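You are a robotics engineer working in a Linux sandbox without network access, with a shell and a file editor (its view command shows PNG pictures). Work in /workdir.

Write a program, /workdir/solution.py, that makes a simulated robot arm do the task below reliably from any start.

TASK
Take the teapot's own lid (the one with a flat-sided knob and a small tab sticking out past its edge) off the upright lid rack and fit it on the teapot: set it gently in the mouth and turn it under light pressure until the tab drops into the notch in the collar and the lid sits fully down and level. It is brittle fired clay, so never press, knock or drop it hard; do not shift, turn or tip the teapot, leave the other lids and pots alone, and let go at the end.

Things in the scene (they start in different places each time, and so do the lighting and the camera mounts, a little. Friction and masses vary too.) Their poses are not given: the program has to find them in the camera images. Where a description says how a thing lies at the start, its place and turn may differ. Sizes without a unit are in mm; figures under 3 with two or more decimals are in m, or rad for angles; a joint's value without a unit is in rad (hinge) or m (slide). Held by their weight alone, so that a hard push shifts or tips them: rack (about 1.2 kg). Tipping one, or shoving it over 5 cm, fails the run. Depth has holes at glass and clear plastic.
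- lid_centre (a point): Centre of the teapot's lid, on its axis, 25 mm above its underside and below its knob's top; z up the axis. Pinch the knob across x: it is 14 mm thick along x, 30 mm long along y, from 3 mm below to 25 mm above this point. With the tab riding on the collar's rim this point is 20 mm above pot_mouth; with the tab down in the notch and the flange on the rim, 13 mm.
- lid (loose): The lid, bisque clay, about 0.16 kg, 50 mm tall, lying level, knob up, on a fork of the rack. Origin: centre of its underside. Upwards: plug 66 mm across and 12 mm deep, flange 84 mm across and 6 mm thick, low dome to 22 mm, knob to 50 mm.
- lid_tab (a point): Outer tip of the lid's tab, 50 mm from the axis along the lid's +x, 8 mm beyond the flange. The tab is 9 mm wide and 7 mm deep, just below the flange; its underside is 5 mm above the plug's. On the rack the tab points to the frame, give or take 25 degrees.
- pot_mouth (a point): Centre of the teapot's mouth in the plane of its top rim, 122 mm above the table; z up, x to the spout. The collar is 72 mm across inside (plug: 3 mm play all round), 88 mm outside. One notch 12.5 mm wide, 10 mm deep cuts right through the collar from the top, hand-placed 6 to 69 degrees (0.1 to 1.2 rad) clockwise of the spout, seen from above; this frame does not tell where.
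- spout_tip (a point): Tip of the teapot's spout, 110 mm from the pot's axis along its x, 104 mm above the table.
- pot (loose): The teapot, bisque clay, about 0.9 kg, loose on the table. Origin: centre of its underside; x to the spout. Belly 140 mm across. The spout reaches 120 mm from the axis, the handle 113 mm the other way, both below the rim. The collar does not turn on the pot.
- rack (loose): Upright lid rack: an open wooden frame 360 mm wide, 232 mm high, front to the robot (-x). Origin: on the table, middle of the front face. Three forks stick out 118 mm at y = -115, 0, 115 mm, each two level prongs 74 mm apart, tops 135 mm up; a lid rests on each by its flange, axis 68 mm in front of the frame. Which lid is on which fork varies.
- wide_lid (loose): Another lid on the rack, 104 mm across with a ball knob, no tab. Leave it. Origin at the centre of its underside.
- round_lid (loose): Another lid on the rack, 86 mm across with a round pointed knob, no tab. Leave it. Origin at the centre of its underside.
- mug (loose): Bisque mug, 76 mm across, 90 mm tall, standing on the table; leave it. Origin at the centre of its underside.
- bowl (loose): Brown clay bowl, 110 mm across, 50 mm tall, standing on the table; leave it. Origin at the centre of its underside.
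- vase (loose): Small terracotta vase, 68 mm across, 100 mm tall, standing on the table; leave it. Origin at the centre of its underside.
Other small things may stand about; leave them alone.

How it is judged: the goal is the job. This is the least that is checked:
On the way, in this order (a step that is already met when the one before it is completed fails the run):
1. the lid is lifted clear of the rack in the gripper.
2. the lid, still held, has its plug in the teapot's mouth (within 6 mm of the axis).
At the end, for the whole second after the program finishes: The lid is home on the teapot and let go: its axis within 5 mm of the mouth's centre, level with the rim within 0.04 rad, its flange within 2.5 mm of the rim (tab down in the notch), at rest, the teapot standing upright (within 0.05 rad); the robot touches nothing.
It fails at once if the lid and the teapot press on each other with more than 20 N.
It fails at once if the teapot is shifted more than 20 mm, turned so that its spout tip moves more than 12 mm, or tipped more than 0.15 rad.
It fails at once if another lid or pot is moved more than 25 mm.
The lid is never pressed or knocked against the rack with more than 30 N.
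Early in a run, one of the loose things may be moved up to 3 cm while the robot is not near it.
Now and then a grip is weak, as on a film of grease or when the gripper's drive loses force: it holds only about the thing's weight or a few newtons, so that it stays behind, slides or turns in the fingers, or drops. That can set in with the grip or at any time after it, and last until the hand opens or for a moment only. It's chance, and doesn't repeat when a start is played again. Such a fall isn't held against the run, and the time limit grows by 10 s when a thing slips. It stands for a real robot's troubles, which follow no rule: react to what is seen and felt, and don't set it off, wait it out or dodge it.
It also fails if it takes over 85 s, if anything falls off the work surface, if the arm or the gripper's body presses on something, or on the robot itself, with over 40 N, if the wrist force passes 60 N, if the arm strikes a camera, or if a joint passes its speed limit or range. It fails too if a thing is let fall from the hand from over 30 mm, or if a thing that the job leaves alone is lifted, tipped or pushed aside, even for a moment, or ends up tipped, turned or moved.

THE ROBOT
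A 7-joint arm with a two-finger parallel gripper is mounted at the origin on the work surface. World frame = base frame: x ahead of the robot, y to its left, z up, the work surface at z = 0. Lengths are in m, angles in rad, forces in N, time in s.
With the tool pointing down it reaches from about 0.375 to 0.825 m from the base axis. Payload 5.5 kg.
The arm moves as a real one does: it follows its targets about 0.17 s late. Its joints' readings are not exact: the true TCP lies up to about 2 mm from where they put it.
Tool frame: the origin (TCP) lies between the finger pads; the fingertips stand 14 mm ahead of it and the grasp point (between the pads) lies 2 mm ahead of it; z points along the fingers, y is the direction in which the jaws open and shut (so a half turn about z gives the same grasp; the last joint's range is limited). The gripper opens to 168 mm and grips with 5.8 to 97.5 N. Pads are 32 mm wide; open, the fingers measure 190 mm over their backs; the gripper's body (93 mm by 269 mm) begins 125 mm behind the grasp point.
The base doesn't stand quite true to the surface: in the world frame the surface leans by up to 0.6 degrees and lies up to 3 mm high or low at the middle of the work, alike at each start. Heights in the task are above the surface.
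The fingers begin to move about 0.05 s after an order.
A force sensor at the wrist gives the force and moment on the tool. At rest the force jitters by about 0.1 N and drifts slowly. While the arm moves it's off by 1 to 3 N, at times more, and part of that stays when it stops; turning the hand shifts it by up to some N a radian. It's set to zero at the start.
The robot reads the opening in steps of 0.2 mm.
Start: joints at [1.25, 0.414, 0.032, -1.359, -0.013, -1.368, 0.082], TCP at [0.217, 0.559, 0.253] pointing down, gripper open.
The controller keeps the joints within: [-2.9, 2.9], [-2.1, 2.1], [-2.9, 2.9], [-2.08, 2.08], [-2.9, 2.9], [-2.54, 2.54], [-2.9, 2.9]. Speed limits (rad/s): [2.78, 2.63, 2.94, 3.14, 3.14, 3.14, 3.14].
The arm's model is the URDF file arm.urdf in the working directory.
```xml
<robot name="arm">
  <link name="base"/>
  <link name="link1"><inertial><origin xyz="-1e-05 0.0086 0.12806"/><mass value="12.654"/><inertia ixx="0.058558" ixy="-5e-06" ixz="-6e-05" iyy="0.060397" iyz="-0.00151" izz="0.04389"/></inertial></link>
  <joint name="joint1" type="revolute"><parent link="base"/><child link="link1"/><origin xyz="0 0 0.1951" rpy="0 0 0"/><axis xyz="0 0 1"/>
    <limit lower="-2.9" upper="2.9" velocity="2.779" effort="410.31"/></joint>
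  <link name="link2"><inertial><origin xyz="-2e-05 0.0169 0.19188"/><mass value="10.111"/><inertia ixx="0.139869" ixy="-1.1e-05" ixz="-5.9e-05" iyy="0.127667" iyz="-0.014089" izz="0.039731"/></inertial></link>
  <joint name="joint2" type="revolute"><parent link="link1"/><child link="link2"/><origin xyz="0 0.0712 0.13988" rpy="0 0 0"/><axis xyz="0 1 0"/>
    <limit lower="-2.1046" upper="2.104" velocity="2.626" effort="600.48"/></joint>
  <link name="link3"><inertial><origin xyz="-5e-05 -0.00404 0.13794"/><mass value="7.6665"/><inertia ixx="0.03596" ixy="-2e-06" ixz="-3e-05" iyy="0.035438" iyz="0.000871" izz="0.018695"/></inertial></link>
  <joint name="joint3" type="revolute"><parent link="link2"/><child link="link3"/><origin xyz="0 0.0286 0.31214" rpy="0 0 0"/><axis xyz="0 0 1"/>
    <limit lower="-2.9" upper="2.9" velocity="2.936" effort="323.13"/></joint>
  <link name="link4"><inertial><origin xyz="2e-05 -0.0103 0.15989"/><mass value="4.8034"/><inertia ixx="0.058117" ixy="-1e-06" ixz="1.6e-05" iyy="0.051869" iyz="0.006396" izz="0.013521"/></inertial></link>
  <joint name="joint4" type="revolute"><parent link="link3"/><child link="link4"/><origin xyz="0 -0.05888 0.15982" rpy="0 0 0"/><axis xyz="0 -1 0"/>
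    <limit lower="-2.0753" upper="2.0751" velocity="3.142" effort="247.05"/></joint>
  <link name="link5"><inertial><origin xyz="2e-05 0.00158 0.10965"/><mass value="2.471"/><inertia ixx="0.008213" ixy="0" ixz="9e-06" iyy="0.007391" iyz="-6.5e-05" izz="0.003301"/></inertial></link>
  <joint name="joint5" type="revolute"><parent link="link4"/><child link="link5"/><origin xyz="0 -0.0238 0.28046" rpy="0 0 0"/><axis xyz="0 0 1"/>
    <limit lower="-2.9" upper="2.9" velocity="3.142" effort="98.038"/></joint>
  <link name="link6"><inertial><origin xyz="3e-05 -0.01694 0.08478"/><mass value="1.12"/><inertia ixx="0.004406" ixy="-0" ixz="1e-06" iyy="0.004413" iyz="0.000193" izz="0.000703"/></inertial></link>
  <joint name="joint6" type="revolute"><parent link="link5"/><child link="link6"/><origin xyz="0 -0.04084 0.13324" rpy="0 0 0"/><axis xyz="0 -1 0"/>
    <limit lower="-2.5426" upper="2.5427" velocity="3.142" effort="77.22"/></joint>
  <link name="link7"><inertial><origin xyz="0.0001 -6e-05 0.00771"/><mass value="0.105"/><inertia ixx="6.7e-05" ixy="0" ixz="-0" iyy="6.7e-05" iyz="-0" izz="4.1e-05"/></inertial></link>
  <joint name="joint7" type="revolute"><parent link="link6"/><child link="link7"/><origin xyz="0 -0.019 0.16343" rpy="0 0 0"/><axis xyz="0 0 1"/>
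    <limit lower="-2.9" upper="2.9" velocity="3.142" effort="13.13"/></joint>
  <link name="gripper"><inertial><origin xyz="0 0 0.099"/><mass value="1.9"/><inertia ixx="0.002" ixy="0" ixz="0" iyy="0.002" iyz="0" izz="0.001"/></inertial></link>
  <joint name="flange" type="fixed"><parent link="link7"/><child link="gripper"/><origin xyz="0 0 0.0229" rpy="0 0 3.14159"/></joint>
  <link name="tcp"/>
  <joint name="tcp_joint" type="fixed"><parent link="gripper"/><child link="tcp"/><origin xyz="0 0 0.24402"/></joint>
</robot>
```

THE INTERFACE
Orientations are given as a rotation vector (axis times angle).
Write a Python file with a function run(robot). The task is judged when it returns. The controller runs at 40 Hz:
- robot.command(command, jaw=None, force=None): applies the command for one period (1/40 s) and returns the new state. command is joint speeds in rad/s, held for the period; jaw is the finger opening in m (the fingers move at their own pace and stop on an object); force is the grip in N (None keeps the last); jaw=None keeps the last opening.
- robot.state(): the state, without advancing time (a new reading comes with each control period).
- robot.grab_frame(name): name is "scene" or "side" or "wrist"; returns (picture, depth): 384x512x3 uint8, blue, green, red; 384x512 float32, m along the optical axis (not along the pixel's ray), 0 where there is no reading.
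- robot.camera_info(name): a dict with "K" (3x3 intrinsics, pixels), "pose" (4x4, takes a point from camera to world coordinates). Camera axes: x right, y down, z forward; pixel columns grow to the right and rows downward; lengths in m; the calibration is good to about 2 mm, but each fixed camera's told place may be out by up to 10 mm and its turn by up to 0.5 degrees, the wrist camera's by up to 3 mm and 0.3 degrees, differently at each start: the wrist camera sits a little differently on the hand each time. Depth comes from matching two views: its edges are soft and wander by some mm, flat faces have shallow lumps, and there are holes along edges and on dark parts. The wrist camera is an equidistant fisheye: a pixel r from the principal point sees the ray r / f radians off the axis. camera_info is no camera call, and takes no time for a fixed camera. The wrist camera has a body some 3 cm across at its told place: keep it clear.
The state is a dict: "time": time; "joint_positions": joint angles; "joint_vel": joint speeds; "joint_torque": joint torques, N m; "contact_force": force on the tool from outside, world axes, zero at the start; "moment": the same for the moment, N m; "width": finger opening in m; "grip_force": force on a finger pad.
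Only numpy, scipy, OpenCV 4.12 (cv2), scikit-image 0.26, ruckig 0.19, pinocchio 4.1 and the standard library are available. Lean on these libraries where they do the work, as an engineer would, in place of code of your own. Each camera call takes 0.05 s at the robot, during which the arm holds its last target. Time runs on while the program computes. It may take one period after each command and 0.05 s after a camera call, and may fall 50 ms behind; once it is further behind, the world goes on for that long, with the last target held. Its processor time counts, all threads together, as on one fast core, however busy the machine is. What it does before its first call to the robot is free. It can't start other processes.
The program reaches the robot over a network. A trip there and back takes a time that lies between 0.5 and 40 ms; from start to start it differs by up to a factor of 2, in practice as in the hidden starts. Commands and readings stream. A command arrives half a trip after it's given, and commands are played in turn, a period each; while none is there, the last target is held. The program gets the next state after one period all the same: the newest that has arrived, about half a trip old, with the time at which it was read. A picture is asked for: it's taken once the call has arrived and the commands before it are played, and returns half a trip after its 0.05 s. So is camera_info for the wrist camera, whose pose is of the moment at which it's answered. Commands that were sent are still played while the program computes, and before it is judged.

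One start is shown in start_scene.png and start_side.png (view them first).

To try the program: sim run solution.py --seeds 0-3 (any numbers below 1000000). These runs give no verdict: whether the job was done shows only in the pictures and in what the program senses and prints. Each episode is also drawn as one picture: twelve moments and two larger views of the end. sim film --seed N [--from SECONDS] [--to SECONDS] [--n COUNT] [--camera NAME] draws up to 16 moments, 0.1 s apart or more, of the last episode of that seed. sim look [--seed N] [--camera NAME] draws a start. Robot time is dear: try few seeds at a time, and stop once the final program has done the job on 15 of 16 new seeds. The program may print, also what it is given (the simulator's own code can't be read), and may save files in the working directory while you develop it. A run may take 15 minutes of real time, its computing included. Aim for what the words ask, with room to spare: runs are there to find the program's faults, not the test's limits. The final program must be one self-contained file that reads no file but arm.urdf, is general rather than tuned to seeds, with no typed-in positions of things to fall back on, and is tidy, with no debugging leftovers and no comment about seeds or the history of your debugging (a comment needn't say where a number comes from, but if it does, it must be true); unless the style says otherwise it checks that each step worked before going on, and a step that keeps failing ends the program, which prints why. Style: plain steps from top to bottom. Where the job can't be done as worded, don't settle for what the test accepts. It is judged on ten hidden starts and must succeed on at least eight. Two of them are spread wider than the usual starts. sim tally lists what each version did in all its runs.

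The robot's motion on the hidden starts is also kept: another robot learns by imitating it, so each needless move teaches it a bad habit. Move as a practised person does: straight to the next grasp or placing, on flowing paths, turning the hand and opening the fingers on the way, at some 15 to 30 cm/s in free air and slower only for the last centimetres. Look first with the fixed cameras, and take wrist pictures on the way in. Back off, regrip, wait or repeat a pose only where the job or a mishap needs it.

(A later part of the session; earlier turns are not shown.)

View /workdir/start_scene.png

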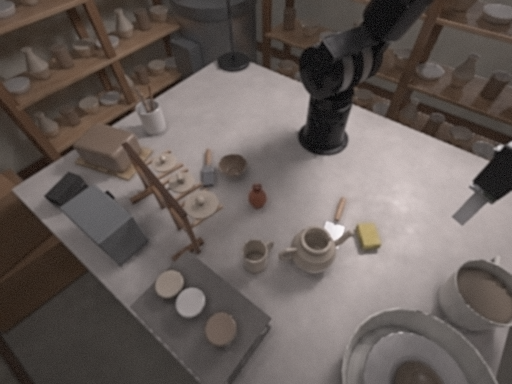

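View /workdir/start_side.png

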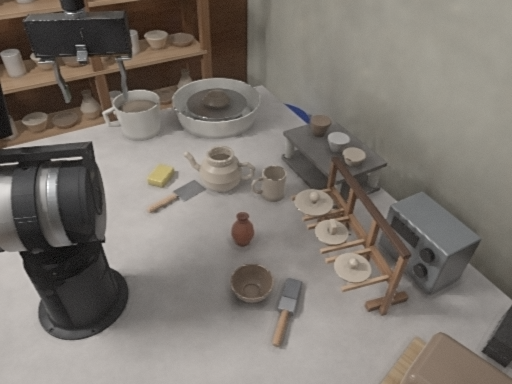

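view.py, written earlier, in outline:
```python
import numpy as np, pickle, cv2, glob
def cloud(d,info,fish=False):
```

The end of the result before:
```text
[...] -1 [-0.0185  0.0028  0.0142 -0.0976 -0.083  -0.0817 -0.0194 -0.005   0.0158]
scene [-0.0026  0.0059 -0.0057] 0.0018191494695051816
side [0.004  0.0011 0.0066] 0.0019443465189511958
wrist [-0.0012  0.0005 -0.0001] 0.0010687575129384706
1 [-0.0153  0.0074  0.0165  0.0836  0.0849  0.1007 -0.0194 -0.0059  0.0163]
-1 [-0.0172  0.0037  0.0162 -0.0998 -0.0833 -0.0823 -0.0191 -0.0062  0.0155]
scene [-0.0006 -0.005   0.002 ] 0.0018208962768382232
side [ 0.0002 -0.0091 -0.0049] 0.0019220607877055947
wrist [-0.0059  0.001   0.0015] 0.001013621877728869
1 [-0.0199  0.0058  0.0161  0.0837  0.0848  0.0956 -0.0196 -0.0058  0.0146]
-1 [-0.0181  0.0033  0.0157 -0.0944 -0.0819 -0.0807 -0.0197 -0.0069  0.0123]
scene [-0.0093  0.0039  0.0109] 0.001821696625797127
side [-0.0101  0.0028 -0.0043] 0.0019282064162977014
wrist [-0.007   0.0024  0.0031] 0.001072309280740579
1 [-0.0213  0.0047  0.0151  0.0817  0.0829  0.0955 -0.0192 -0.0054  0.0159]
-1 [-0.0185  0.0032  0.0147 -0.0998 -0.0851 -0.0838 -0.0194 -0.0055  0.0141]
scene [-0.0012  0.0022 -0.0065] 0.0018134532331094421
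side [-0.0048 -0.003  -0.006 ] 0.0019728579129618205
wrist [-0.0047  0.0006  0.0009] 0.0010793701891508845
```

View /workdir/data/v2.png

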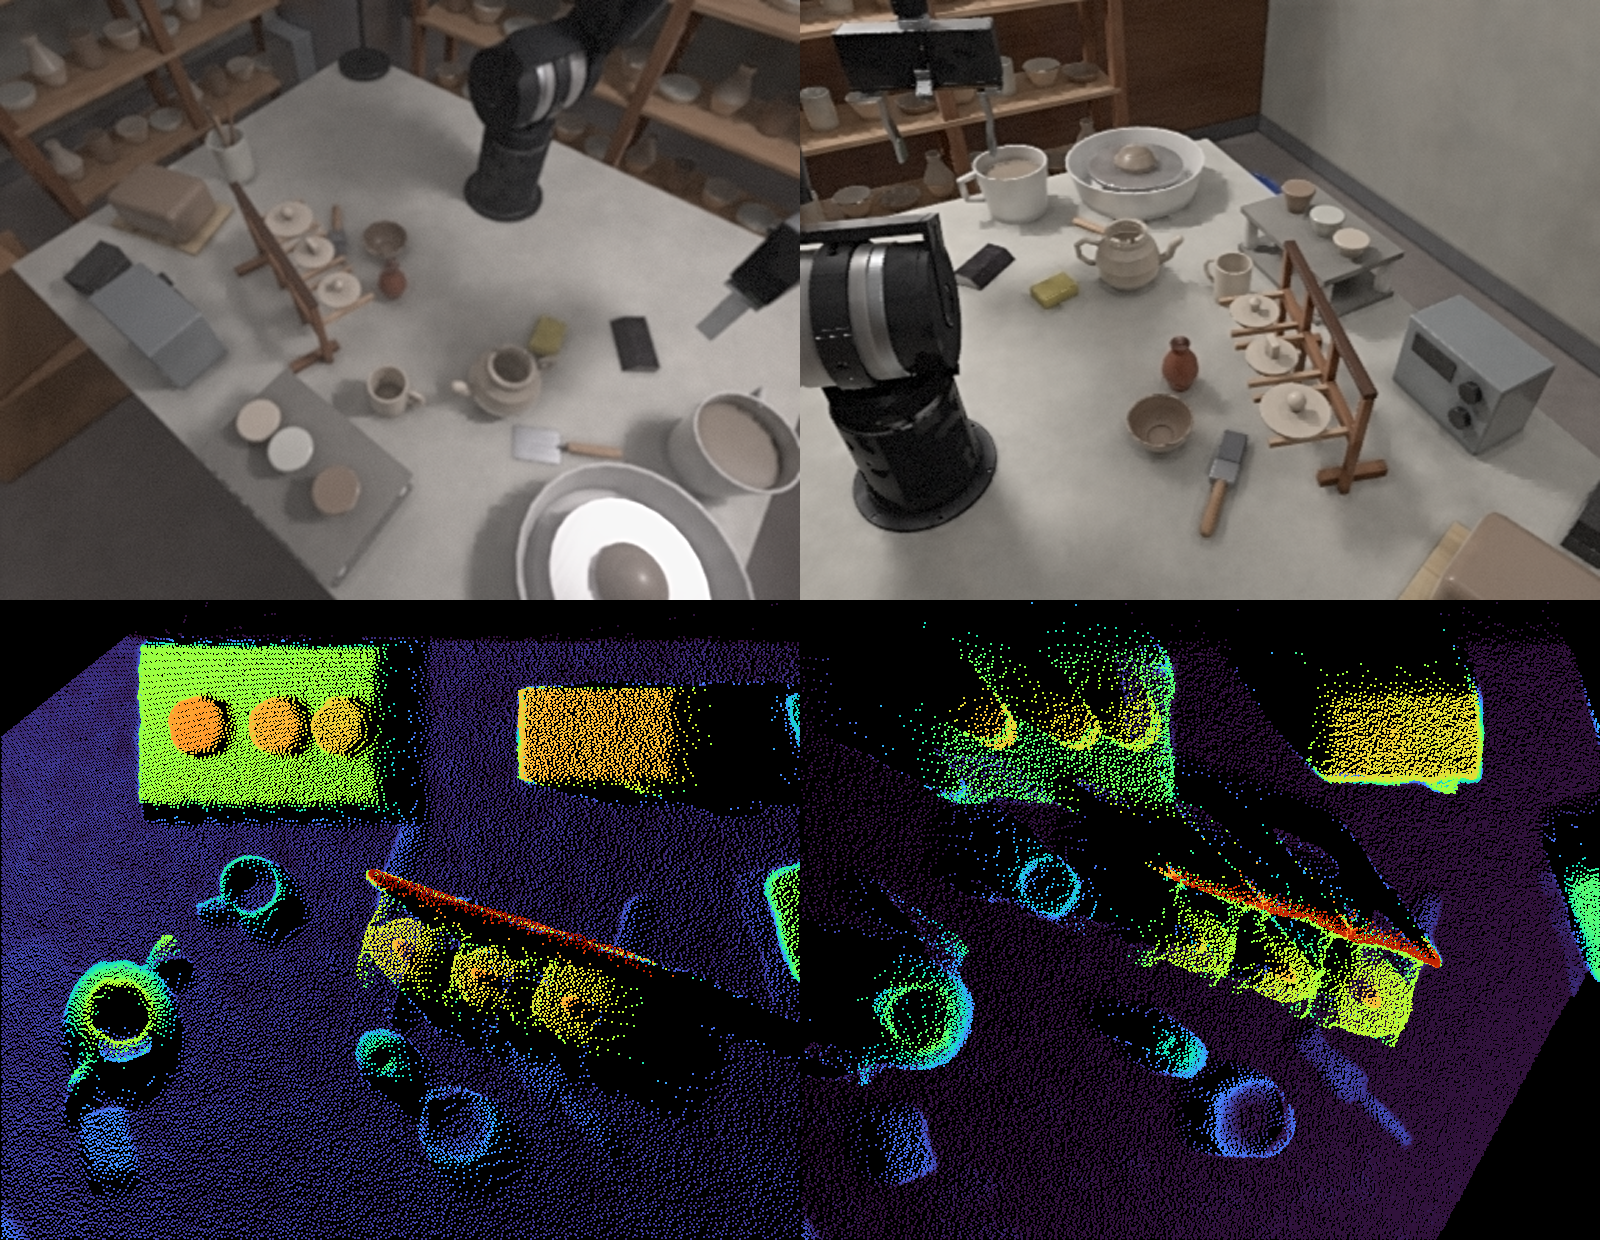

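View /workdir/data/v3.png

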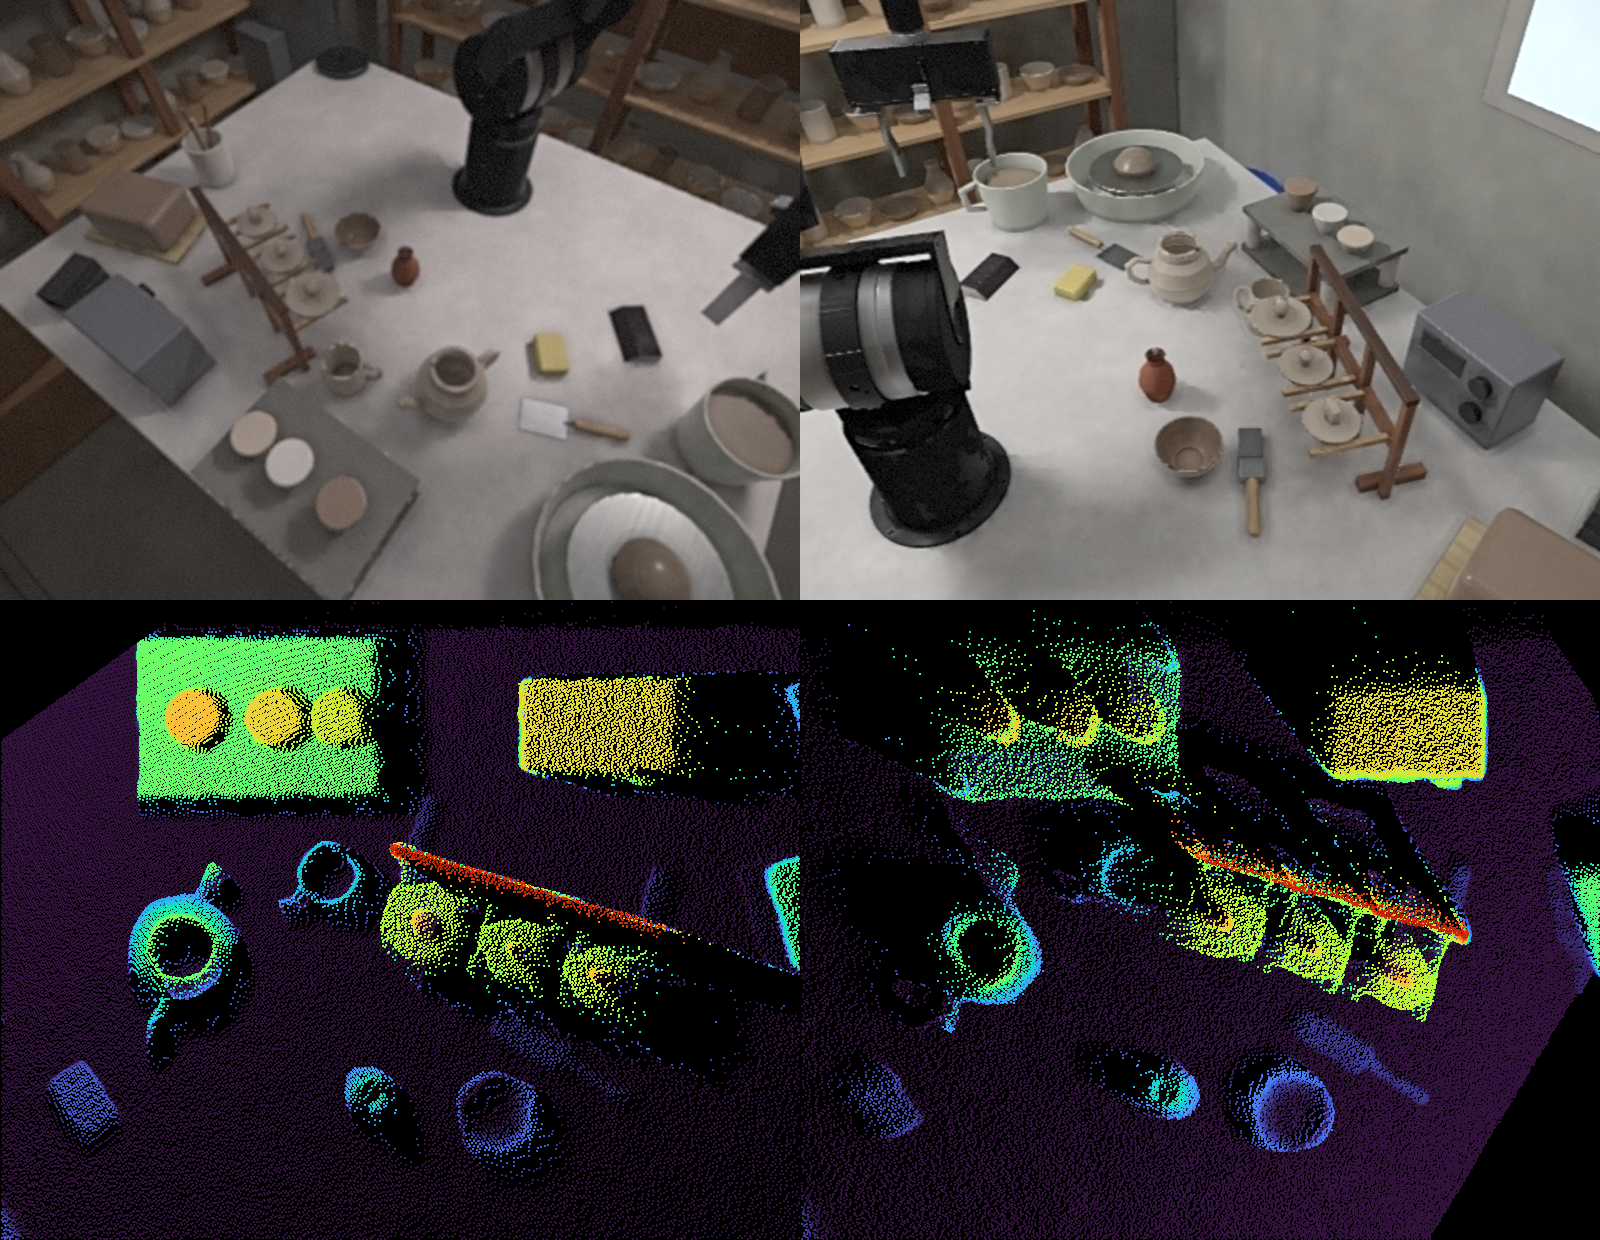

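```bash
cd /workdir; cat > base.py <<'E'
import numpy as np, cv2, pinocchio as pin
from ruckig import Ruckig, InputParameter, OutputParameter, Result, Synchronization
DT=0.025
def wrap(a): return (a+np.pi)%(2*np.pi)-np.pi
def down(yaw):
    c,s=np.cos(yaw),np.sin(yaw)
    return np.array([[c,s,0],[s,-c,0],[0,0,-1.]])
class Arm:
    def __init__(s,robot):
        s.robot=robot;s.m=pin.buildModelFromUrdf('arm.urdf');s.d=s.m.createData();s.f=s.m.getFrameId('tcp')
        s.st=robot.state();s.q=np.array(s.st['joint_positions']);T=s.fk(s.q)
        s.otg=Ruckig(4,DT);s.inp=InputParameter(4);s.out=OutputParameter(4)
        s.inp.current_position=[*T[:3,3],np.arctan2(T[1,0],T[0,0])];s.inp.synchronization=Synchronization.Phase
        s.jaw=None;s.force=None;s.log=[];s.aim(s.inp.current_position)
    def fk(s,q):
        pin.framesForwardKinematics(s.m,s.d,q);return s.d.oMf[s.f].homogeneous.copy()
    def aim(s,p,v=0.25,w=1.5):
        s.inp.target_position=list(p);s.inp.max_velocity=[v,v,v,w];s.inp.max_acceleration=[0.8]*3+[4];s.inp.max_jerk=[5]*3+[25]
    def step(s):
        r=s.otg.update(s.inp,s.out);s.out.pass_to_input(s.inp);p=np.array(s.out.new_position);q=s.q.copy()
        for _ in range(2):
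            T=s.fk(q);e=np.r_[p[:3]-T[:3,3],pin.log3(down(p[3])@T[:3,:3].T)]
            J=pin.computeFrameJacobian(s.m,s.d,q,s.f,pin.LOCAL_WORLD_ALIGNED);k=[0,1,3,4,5,6]
            q[k]+=np.linalg.solve(J[:,k],e)
        s.st=s.robot.command((q-s.q)/DT,s.jaw,s.force);s.q=q;s.log.append((p,q,s.st))
        return r==Result.Finished
    def go(s,p,**k):
        s.aim(p,**k)
        while not s.step():pass
    def wait(s,t):
        for _ in range(int(t/DT)):s.step()
def fixed_cloud(robot,n):
    im,d=robot.grab_frame(n);info=robot.camera_info(n);K=info['K'];T=info['pose']
    v,u=np.nonzero(d>0);z=d[v,u]
    P=np.c_[(u-K[0,2])/K[0,0]*z,(v-K[1,2])/K[1,1]*z,z]@T[:3,:3].T+T[:3,3]
    P=P[(P[:,0]>0.15)&(P[:,0]<0.95)&(abs(P[:,1])<0.65)&(P[:,2]>-0.04)&(P[:,2]<0.27)]
    p=P[::20];c=np.zeros(3);A=np.c_[p[:,:2],np.ones(len(p))]
    for t in(0.025,0.012,0.006,0.004):
        w=abs(p[:,2]-A@c)<t;c=np.linalg.lstsq(A[w],p[w,2],rcond=None)[0]
    P[:,2]-=P[:,:2]@c[:2]+c[2]
    return P
def find_rack(P):
    p=P[(P[:,2]>0.212)&(P[:,2]<0.245)][:,:2];best=(0,)
    for a in np.radians(np.arange(-80,80,2)):
        n=np.array([np.cos(a),np.sin(a)]);h,e=np.histogram(p@n,np.arange(-1,1.3,0.004));h=np.convolve(h,np.ones(4),'same')
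        if h.max()>best[0]:best=(h.max(),n,e[h.argmax()])
    _,n,o=best;q=p[abs(p@n-o)<0.015];c=q.mean(0);t=np.linalg.svd(q-c,full_matrices=False)[2][0]
    n=np.array([t[1],-t[0]]);n*=np.sign(n@c);lo,hi=np.percentile((q-c)@t,[1,99])
    return c+t*(lo+hi)/2-0.008*n,np.arctan2(n[1],n[0]),hi-lo
def find_pot(P):
    res=0.004;sh=(250,350)
    def ras(lo,hi):
        p=P[(P[:,2]>lo)&(P[:,2]<hi)];g=np.zeros(sh,np.float32);g[(p[:,0]/res).astype(int),((p[:,1]+0.7)/res).astype(int)]=1;return g
    r=np.hypot(*np.mgrid[-22:23,-22:23])*res
    def ring(g,a,b):
        k=((r>=a)&(r<b)).astype(np.float32);return cv2.filter2D(g,-1,k/k.sum())
    s=ring(ras(0.108,0.13),0.034,0.048)+ring(ras(0.06,0.105),0.052,0.07)-ring(ras(0.108,0.27),0,0.025)-2*ring(ras(0.112,0.27),0.056,0.08)
    i,j=np.unravel_index(s.argmax(),sh);return np.array([(i+.5)*res,(j+.5)*res-0.7]),s.max()
E
cat > t2.py <<'E'
from base import *
import pickle,glob
class R:
    def __init__(s,D):s.D=D
    def grab_frame(s,n):return s.D[n][0]
    def camera_info(s,n):return s.D[n][1]
for fn in sorted(glob.glob('data/cap*')):
    r=R(pickle.load(open(fn,'rb')));P=np.vstack([fixed_cloud(r,n) for n in('scene','side')])
    print(find_rack(P),find_pot(P))
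E
python3 t2.py
cat base.py > ex1.py; cat >> ex1.py <<'E'
import pickle,os
def run(robot):
    a=Arm(robot);pics=[]
    def pic(tag):
        s0=robot.state();f=robot.grab_frame('wrist');s1=robot.state();i=robot.camera_info('wrist');pics.append((tag,f,i,s0,s1,robot.state()))
    P=np.vstack([fixed_cloud(robot,n) for n in('scene','side')])
    rk,ry,_=find_rack(P);pot,_=find_pot(P);print(rk,ry,pot)
    pic('start')
    a.jaw=0.06
    def over(xy,z,yaw): return [xy[0]-0.06*np.cos(yaw),xy[1]-0.06*np.sin(yaw),z,yaw]
    a.go(over(pot,0.28,1.2));a.wait(0.5);pic('pot')
    a.go(over(pot,0.18,1.2));a.wait(0.5);pic('potlow')
    a.go([*pot,0.28,1.2]);
    n=np.array([np.cos(ry),np.sin(ry)]);t=np.array([-n[1],n[0]]);c=rk-0.068*n;y=ry+np.pi/2
    a.aim(over(c,0.30,y))
    a.wait(0.8);pic('mv');a.wait(0.3);pic('mv')
    a.go(over(c,0.30,y));a.wait(0.5);pic('rack')
    for k in(1,0,-1):
        a.go([*(c+k*0.115*t),0.26,y]);a.wait(0.5);pic('lid')
    pickle.dump((pics,a.log,rk,ry,pot),open('data/ex1_%.3f.pkl'%pot[0],'wb'))
E
sim run ex1.py --seeds 0-2; ls data pics
```

```text
(array([ 0.54836888, -0.29271039]), np.float64(-0.7068818697949363), np.float64(0.3500683705294681)) (array([0.574, 0.178]), np.float32(1.4802632))
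(array([0.48260207, 0.11982422]), np.float64(0.4252010311516082), np.float64(0.8966958509554472)) (array([0.574, 0.29 ]), np.float32(1.485355))
(array([ 0.59573622, -0.17855657]), np.float64(-0.3108507224155527), np.float64(0.3517579176224061)) (array([0.482, 0.302]), np.float32(1.5611881))
(array([ 0.62746727, -0.20869902]), np.float64(-0.29647121927424985), np.float64(0.35871413756315174)) (array([0.562, 0.222]), np.float32(1.657481))
seed 0: ran (14.22 s, 0.12 s of it while the program computed)
  peaks (forces smoothed over 0.04 s; joint_speed as a share of its limit): {'wrist_N': 2.12, 'joint_speed': 0.22}
  printed:
    [ 0.59573622 -0.17855657] -0.3108507224155527 [0.482 0.302]
seed 1: ran (14.26 s, 0.07 s of it while the program computed)
  peaks (forces smoothed over 0.04 s; joint_speed as a share of its limit): {'wrist_N': 2.18, 'joint_speed': 0.22}
  printed:
    [ 0.62746727 -0.20869902] -0.29647121927424985 [0.562 0.222]
seed 2: ran (14.23 s, 0.12 s of it while the program computed)
  peaks (forces smoothed over 0.04 s; joint_speed as a share of its limit): {'wrist_N': 2.41, 'joint_speed': 0.22}
  printed:
    [ 0.54836888 -0.29271039] -0.7068818697949363 [0.574 0.178]
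seed 0 drawn, picture: /workdir/pics/film_7_0.png
seed 1 drawn, picture: /workdir/pics/film_7_1.png
seed 2 drawn, picture: /workdir/pics/film_7_2.png
3 run
data:
cap0_955.pkl
cap1_957.pkl
cap2_956.pkl
cap3_958.pkl
ex1_0.482.pkl
ex1_0.562.pkl
ex1_0.574.pkl
v0.png
v1.png
v2.png
v3.png
w.png

pics:
film_7_0.png
film_7_1.png
film_7_2.png
```

```bash
cd /workdir; cat > t3.py <<'E'
import pickle,glob,sys
from view import *
for k,fn in enumerate(sorted(glob.glob('data/ex1*'))):
    pics,log,*_=pickle.load(open(fn,'rb'))
    ims=[p[1][0][:300] for p in pics]
    cv2.imwrite('data/e%d.png'%k,np.vstack([np.hstack(ims[i:i+3]) for i in(0,3,6)]))
    ims=[cv2.applyColorMap(np.clip(cloud(p[1][1],p[2],True)[:300,:,2]*(p[1][1][:300]>0)/0.2*255,0,255).astype(np.uint8),cv2.COLORMAP_TURBO) for p in pics]
    cv2.imwrite('data/d%d.png'%k,np.vstack([np.hstack(ims[i:i+3]) for i in(0,3,6)]))
    for p in pics: print(p[0],p[3]['time'],p[4]['time'],p[5]['time'],p[5]['contact_force'].round(2),p[5]['moment'].round(3))
E
python3 t3.py
```

View /workdir/data/e0.png

View /workdir/data/d0.png

```text
start 0.2333 0.2833 0.2917 [ 0.05 -0.09 -0.05] [ 0.006 -0.     0.006]
pot 2.5167 2.575 2.5833 [-0.14  0.25 -0.12] [ 0.015  0.004 -0.   ]
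potlow 3.9833 4.05 4.0583 [-0.12  0.14  0.13] [ 0.005 -0.006  0.01 ]
mv 5.7583 5.8167 5.825 [ 0.5  -1.79  0.25] [-0.121 -0.026  0.006]
mv 6.1 6.1583 6.1667 [-0.48 -1.26  0.44] [-0.087 -0.019  0.003]
rack 8.1417 8.2083 8.2167 [-0.2   0.17  0.07] [-0.007  0.001  0.   ]
lid 9.8667 9.925 9.9333 [-0.26 -0.02  0.24] [-0.021 -0.007  0.008]
lid 11.3583 11.4167 11.425 [-0.1  -0.05 -0.34] [-0.005  0.002  0.002]
lid 12.85 12.9167 12.9167 [0.15 0.34 0.04] [ 0.016 -0.018 -0.002]
start 0.175 0.2333 0.2333 [ 0.02 -0.05  0.04] [-0.001 -0.001  0.   ]
pot 2.7833 2.8417 2.85 [ 0.04  0.22 -0.01] [-0.001 -0.002  0.006]
potlow 4.25 4.3083 4.3167 [0.05 0.13 0.06] [ 0.003 -0.003 -0.002]
mv 6.0167 6.0833 6.0833 [ 0.99 -1.56  0.39] [-0.126 -0.02   0.008]
mv 6.3583 6.4167 6.4167 [0.16 0.15 0.47] [-0.047 -0.005  0.008]
rack 8.1917 8.25 8.2583 [0.02 0.12 0.04] [-0.006 -0.009 -0.001]
lid 9.9083 9.9667 9.975 [-0.05  0.13 -0.06] [-0.008 -0.006 -0.006]
lid 11.4 11.4667 11.4667 [ 0.35  0.06 -0.11] [-0.017 -0.009 -0.001]
lid 12.8917 12.9583 12.9583 [0.22 0.43 0.29] [ 0.02  -0.004  0.002]
start 0.2333 0.2917 0.2917 [0.04 0.05 0.05] [ 0.003  0.001 -0.005]
pot 3.0167 3.0833 3.0833 [ 0.06 -0.11 -0.04] [-0.006 -0.     0.003]
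potlow 4.4833 4.5417 4.5417 [ 0.13 -0.14  0.22] [-0.007 -0.002 -0.004]
mv 6.2417 6.3 6.3 [ 0.63 -0.89 -0.19] [-0.066  0.001 -0.004]
mv 6.575 6.6333 6.6417 [-1.06 -1.57 -1.03] [-0.099  0.008  0.008]
rack 8.4417 8.5 8.5083 [-0.   -0.22 -0.09] [-0.009 -0.002 -0.006]
lid 10.0333 10.0917 10.1 [-0.07 -0.17 -0.06] [ 0.001 -0.002 -0.003]
lid 11.45 11.5083 11.5167 [ 0.07 -0.23  0.  ] [-0.006 -0.013 -0.006]
lid 12.8667 12.925 12.9333 [-0.1  -0.28  0.01] [-0.004 -0.002 -0.003]
```

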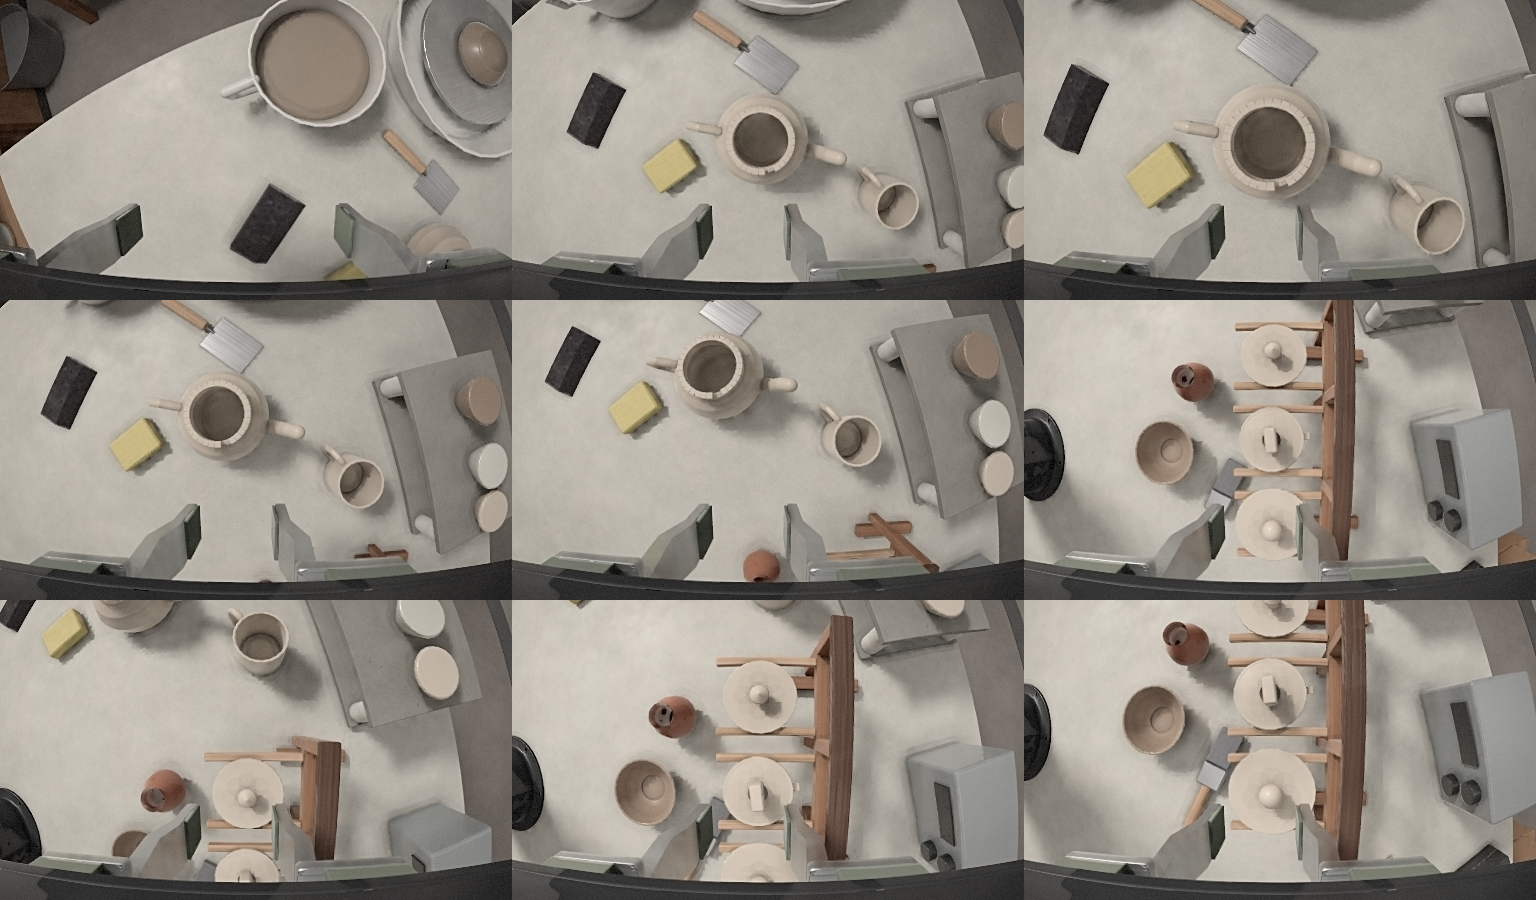

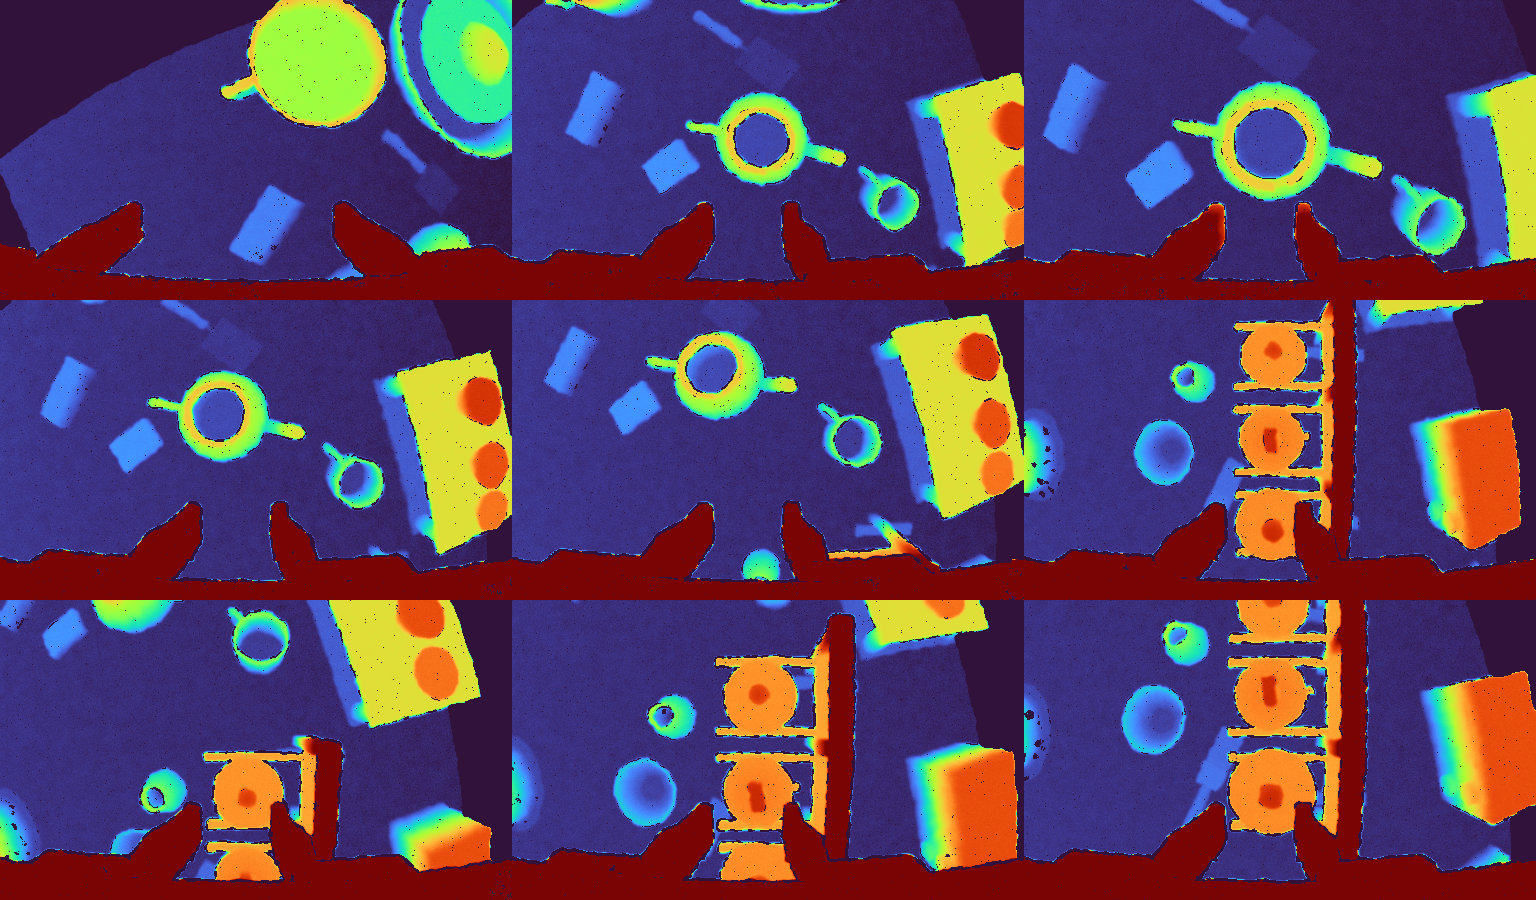

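```bash
cd /workdir; cat > t4.py <<'E'
import pickle,glob,sys
from view import *
from scipy.optimize import least_squares
rows=[];prof=np.zeros((700,1400,3),np.uint8)
for k,fn in enumerate(sorted(glob.glob('data/ex1*'))):
    pics,log,rk,ry,pot=pickle.load(open(fn,'rb'))
    row=[]
    for i in(1,2,4):
        (im,d),info=pics[i][1:3];P=cloud(d,info,True)
        r=np.hypot(*(P[...,:2]-pot).transpose(2,0,1));m=(d>0)&(r<0.06)&(P[...,2]>0.115)&(P[...,2]<0.135)
        p=P[m];c=least_squares(lambda c:np.hypot(*(p[:,:2]-c).T)-0.04,pot).x;z=np.median(p[:,2]);print(i,c,z,c-pot)
        v,u=np.nonzero(m);v0,u0=int(v.mean()),int(u.mean())
        sl=np.s_[max(v0-50,0):max(v0-50,0)+100,u0-50:u0+50]
        row.append(cv2.resize(im[sl],(300,300),interpolation=cv2.INTER_CUBIC))
        row.append(cv2.resize(cv2.applyColorMap((np.clip((P[sl][...,2]-z+0.025)/0.03,0,1)*255*(d[sl]>0)).astype(np.uint8),cv2.COLORMAP_TURBO),(300,300),interpolation=cv2.INTER_NEAREST))
        if i==2:
            r=np.hypot(*(P[...,:2]-c).transpose(2,0,1));m=(d>0)&(r<0.135)&(P[...,2]<0.135)&(P[...,2]>0)
            prof[np.clip(699-((P[m][:,2]-z+0.122)*5000).astype(int),0,699),(r[m]*5000).astype(int),k]=255
    rows.append(np.hstack(row))
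    (im,d),info=pics[5][1:3];P=cloud(d,info,True)
    sl=np.s_[10:270,190:320]
    prof[:,700+k*230:930+k*230]=cv2.resize(cv2.applyColorMap((np.clip((P[sl][...,2]-0.13)/0.05,0,1)*255*(d[sl]>0)).astype(np.uint8),cv2.COLORMAP_TURBO),(350,700),interpolation=cv2.INTER_NEAREST)[:,50:280]
prof[::50,:700]=80;prof[:,:700:50]=80
cv2.imwrite('data/a.png',np.vstack(rows));cv2.imwrite('data/b.png',prof)
E
python3 t4.py
```

View /workdir/data/a.png

View /workdir/data/b.png

```text
1 [0.48915484 0.30124683] 0.12592663097085285 [ 0.00715484 -0.00075317]
2 [0.4897373  0.30059688] 0.12592426868381895 [ 0.0077373  -0.00140312]
4 [0.49067909 0.28706863] 0.1262767476276906 [ 0.00867909 -0.01493137]
1 [0.56005341 0.2231946 ] 0.1228855468173739 [-0.00194659  0.0011946 ]
2 [0.56027889 0.22250689] 0.1235201655175941 [-0.00172111  0.00050689]
4 [0.56002193 0.20935647] 0.12356470305202802 [-0.00197807 -0.01264353]
1 [0.57736172 0.1686592 ] 0.12127904595501138 [ 0.00336172 -0.0093408 ]
2 [0.57739802 0.16834273] 0.12202745917547603 [ 0.00339802 -0.00965727]
4 [0.57617736 0.15566719] 0.12149677938588693 [ 0.00217736 -0.02233281]
```

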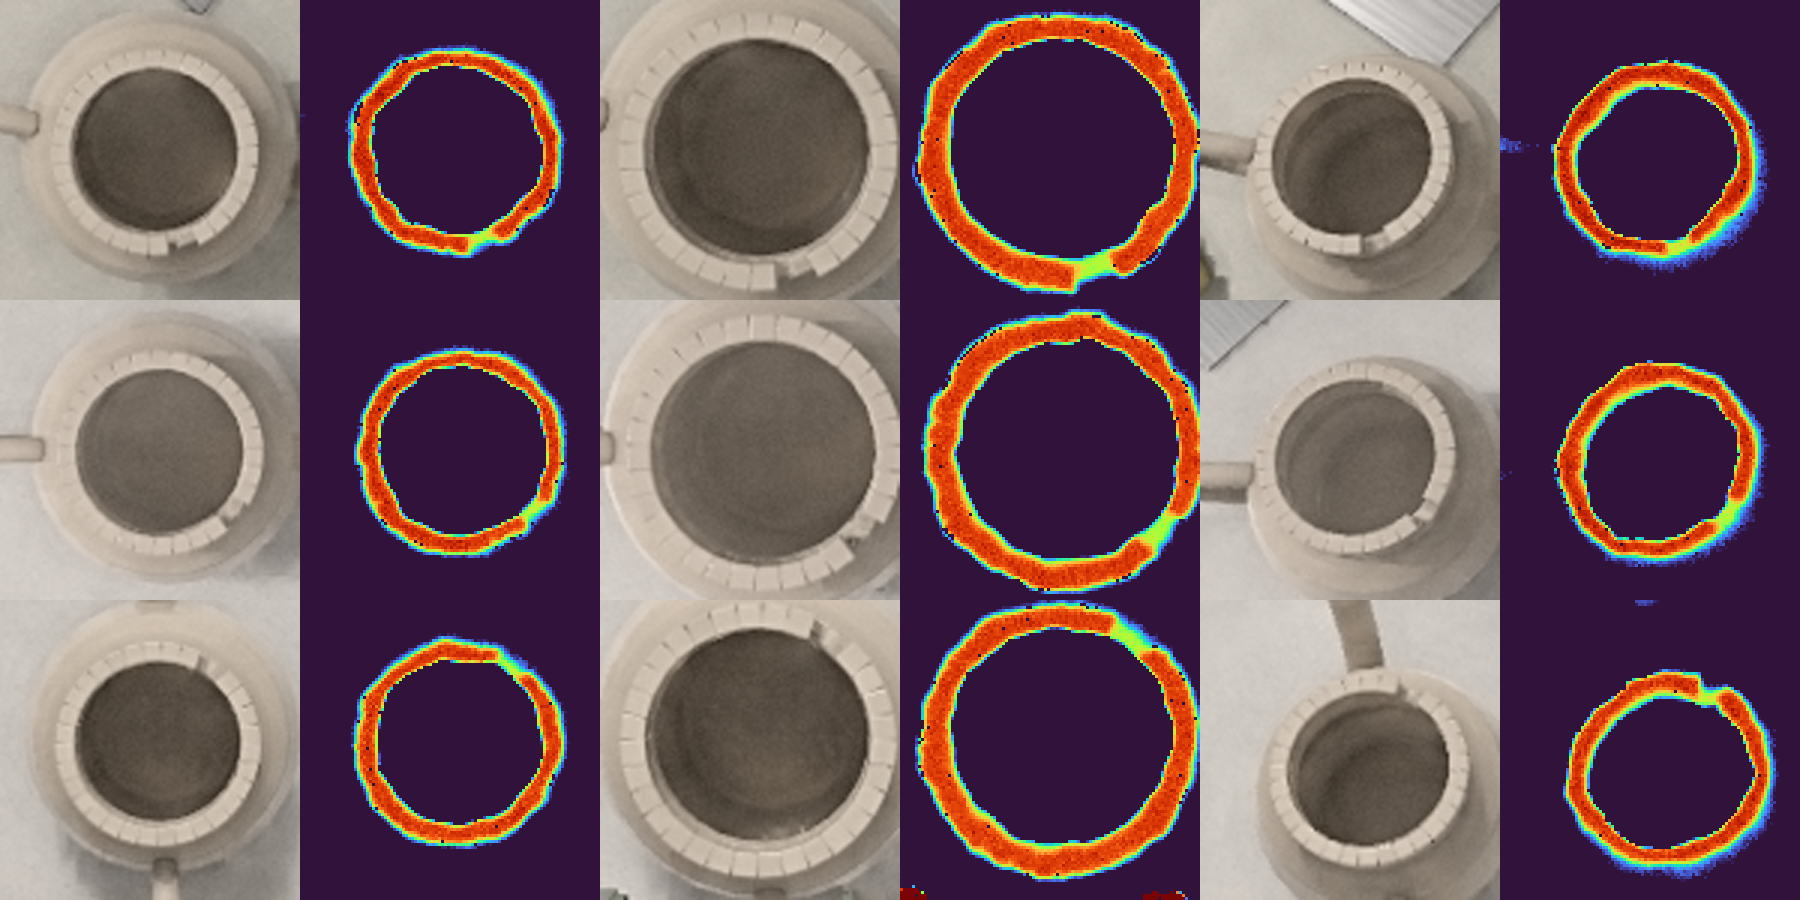

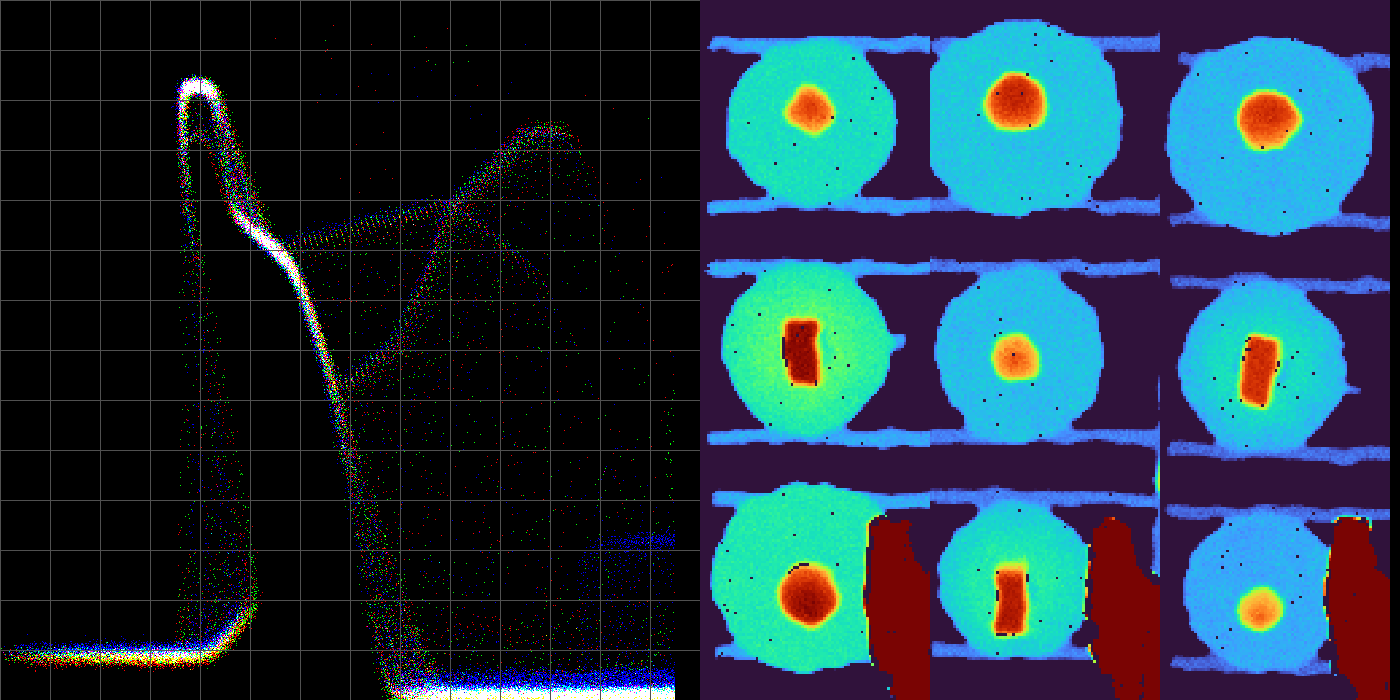

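```bash
cd /workdir; cat > t5.py <<'E'
import pickle,glob,sys
from view import *
from base import *
from scipy.optimize import least_squares
from scipy import signal
np.set_printoptions(precision=4,suppress=True,linewidth=160)
m=pin.buildModelFromUrdf('arm.urdf');dd=m.createData();f=m.getFrameId('tcp')
def fk(q):pin.framesForwardKinematics(m,dd,q);return dd.oMf[f].homogeneous.copy()
for k,fn in enumerate(sorted(glob.glob('data/ex1*'))):
    pics,log,rk,ry,pot=pickle.load(open(fn,'rb'))
    t=np.array([l[2]['time'] for l in log]);qc=np.array([l[1] for l in log]);qm=np.array([l[2]['joint_positions'] for l in log])
    n=80;tt=np.arange(0,2.5,0.001)
    for j in(0,1,3,6):
        def res(x):
            u=np.interp(tt,t[:n+10]-t[0]+x[0],qc[:n+10,j]-qc[0,j]);y=signal.lsim(([1],np.polymul([x[1],1],[x[2],1])),u,tt)[1]
            return np.interp(t[:n]-t[0],tt,y)-(qm[:n,j]-qm[0,j])
        r=least_squares(res,[0.05,0.08,0.03],diff_step=1e-2);print(j,r.x,r.fun.std())
    C=np.linalg.inv(fk(pics[0][5]['joint_positions']))@pics[0][2]['pose']
    for i in(1,3,4):
      s0,s1=pics[i][3:5];print(i,s1['time']-s0['time'],fk(s1['joint_positions'])[:3,3]-fk(s0['joint_positions'])[:3,3])
      for s in(s0,s1):
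        (im,d),info=pics[i][1:3];P=cloud(d,dict(K=info['K'],pose=fk(s['joint_positions'])@C),True)
        r=np.hypot(*(P[...,:2]-pot).transpose(2,0,1));mm=(d>0)&(r<0.06)&(P[...,2]>0.115)&(P[...,2]<0.135)
        p=P[mm];c=least_squares(lambda c:np.hypot(*(p[:,:2]-c).T)-0.04,pot).x;z=np.median(p[:,2]);print('  ',c,z)
    print([ (fk(l[2]['joint_positions'])[:3,3]-l[0][:3]).round(4) for l in log[-1:]])
    if k==0:
        for l in log[95:150:2]:print(l[2]['time'],l[0][2].round(4),fk(l[2]['joint_positions'])[2,3].round(4),l[2]['contact_force'],l[2]['moment'])
E
python3 t5.py
```

```text
0 [0.1064 0.064  0.0003] 0.000610826214563517
1 [0.1079 0.0261 0.0261] 0.0031183216420318893
3 [0.0644 0.0527 0.0527] 0.0026009753459013208
6 [0.0432 0.1043 0.0249] 0.00025801703326903817
1 0.05830000000000002 [ 0. -0. -0.]
   [0.4891 0.3013] 0.12593499654961957
   [0.4892 0.3013] 0.125918424667956
3 0.058399999999999785 [ 0.0009 -0.0146  0.0006]
   [0.4895 0.3024] 0.12586048428682994
   [0.4903 0.2878] 0.12636590225561833
4 0.05830000000000002 [ 0.0008 -0.0139  0.0005]
   [0.4903 0.3009] 0.12580010799365876
   [0.4907 0.2871] 0.12627664197406252
[array([0.0007, 0.0005, 0.0006])]
2.7583 0.2755 0.2804 [-0.009   0.2287 -0.178 ] [-0.005  -0.0058 -0.0043]
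2.8083 0.2707 0.2803 [-0.0793  0.0794 -0.0401] [0.0013 0.0025 0.0029]
2.8583 0.2639 0.2797 [-0.634  -0.4954  1.5083] [-0.0454  0.0573  0.0016]
2.9083 0.2552 0.2775 [ 0.4743 -0.0633  1.7301] [ 0.0127 -0.0284 -0.0024]
2.9583 0.245 0.273 [0.1181 0.3229 2.1258] [ 0.0217 -0.0383 -0.0007]
3.0083 0.2339 0.2664 [-0.7121 -0.6902  1.5176] [ 0.0028 -0.0224  0.0033]
3.0583 0.2227 0.2581 [0.1074 0.0657 1.5796] [-0.0172 -0.002  -0.0037]
3.1083 0.2118 0.2487 [0.548  0.7407 0.5136] [-0.0111  0.0034 -0.0008]
3.1583 0.202 0.2386 [-0.3648  0.0315 -0.0393] [-0.0017 -0.0077 -0.0033]
3.2083 0.1938 0.2281 [-0.2839 -0.4598 -0.0427] [ 0.0005 -0.0159 -0.0004]
3.2583 0.1876 0.2177 [ 0.5141  0.2389 -0.3389] [ 0.0038 -0.0034  0.0024]
3.3083 0.1834 0.208 [ 0.6137 -0.6148 -1.014 ] [ 0.0005 -0.0041  0.001 ]
3.3583 0.1811 0.1995 [-0.1415 -0.635  -1.5843] [-0.0071  0.0044  0.0102]
3.4083 0.1802 0.1926 [-0.7789 -0.2436 -1.1765] [-0.0153  0.0055  0.01  ]
3.4583 0.18 0.1875 [-0.1617  0.1792 -1.2802] [0.0037 0.0031 0.017 ]
3.5083 0.18 0.1843 [ 0.1249  0.2415 -1.5876] [-0.0005 -0.0119 -0.0001]
3.5583 0.18 0.1825 [ 0.0329 -0.2909 -1.0438] [ 0.0058 -0.003  -0.009 ]
3.6083 0.18 0.1818 [-0.1947  0.3106 -0.9281] [ 0.0138  0.0016 -0.002 ]
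3.6583 0.18 0.1815 [-0.0603 -0.1094 -0.4408] [-0.0197 -0.0132  0.0021]
3.7083 0.18 0.1814 [-0.0156 -0.0488 -0.1544] [-0.002  -0.0132 -0.0059]
3.7583 0.18 0.1812 [-0.0117  0.1054 -0.0289] [-0.0053 -0.0013  0.0058]
3.8083 0.18 0.1811 [-0.0735 -0.0014 -0.2272] [-0.0072 -0.0058  0.0011]
3.8583 0.18 0.181 [-0.085   0.0035 -0.0427] [-0.0115  0.0044 -0.0028]
3.9083 0.18 0.1809 [-0.0075  0.0956 -0.1456] [-0.0055  0.0017  0.0036]
3.9583 0.18 0.1809 [-0.1063  0.0737 -0.0003] [-0.0073  0.0058 -0.0051]
4.0833 0.18 0.1808 [-0.1502  0.0683 -0.0666] [-0.0025  0.0025  0.0037]
4.1333 0.1804 0.1808 [-0.0694 -0.0345  0.0683] [-0.0046 -0.0034 -0.0005]
4.1833 0.1816 0.1807 [-0.1024  0.0837 -0.0666] [ 0.0107 -0.0051  0.0021]
0 [0.1079 0.0624 0.0005] 0.0004285567676837041
1 [0.1751 0.0009 0.0008] 0.002690145414395
3 [0.0941 0.0427 0.0428] 0.0021416894228505944
6 [0.064  0.108  0.0005] 0.0002312409429873605
1 0.058399999999999785 [ 0.0001 -0.0002 -0.0001]
   [0.56   0.2234] 0.12298004678454122
   [0.56   0.2232] 0.12286646406560173
3 0.06660000000000021 [-0.0006 -0.0167  0.0007]
   [0.5605 0.2248] 0.12297265460434406
   [0.5596 0.2081] 0.12363797528736875
4 0.058399999999999785 [-0.0005 -0.0138  0.0006]
   [0.5608 0.2231] 0.12311520338764989
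   [0.56   0.2094] 0.1235682895457959
[array([0.0007, 0.0006, 0.0007])]
0 [0.1114 0.0588 0.0003] 0.00041209900798432926
1 [0.1715 0.0007 0.0007] 0.0027045396868478097
3 [0.148  0.0269 0.0001] 0.002304545679323027
6 [0.0654 0.1068 0.0002] 0.00021263532419169332
1 0.06659999999999977 [ 0.0001 -0.0002 -0.0001]
   [0.5773 0.1689] 0.12136862605859344
   [0.5774 0.1687] 0.12125259389356197
3 0.05830000000000002 [-0.0036 -0.0145  0.0006]
   [0.5778 0.1702] 0.1212269563461697
   [0.5751 0.156 ] 0.12183385475770186
4 0.05830000000000002 [-0.0035 -0.0139  0.0005]
   [0.5783 0.1695] 0.1211067125621112
   [0.5761 0.1557] 0.1214598063659579
[array([0.0007, 0.0005, 0.0006])]
scipy/optimize/_lsq/trf.py:527: RuntimeWarning: overflow encountered in dot
  cost_new = 0.5 * np.dot(f_new, f_new)
scipy/optimize/_lsq/common.py:234: RuntimeWarning: overflow encountered in scalar divide
  ratio = actual_reduction / predicted_reduction
scipy/signal/_ltisys.py:1970: RuntimeWarning: overflow encountered in matmul
  xout[i] = xout[i-1] @ Ad + U[i-1] @ Bd0 + U[i] @ Bd1
scipy/signal/_ltisys.py:1972: RuntimeWarning: overflow encountered in matmul
  yout = squeeze(xout @ C.T) + squeeze(U @ D.T)
scipy/signal/_ltisys.py:1972: RuntimeWarning: invalid value encountered in matmul
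  yout = squeeze(xout @ C.T) + squeeze(U @ D.T)
scipy/signal/_ltisys.py:1970: RuntimeWarning: invalid value encountered in matmul
  xout[i] = xout[i-1] @ Ad + U[i-1] @ Bd0 + U[i] @ Bd1
```

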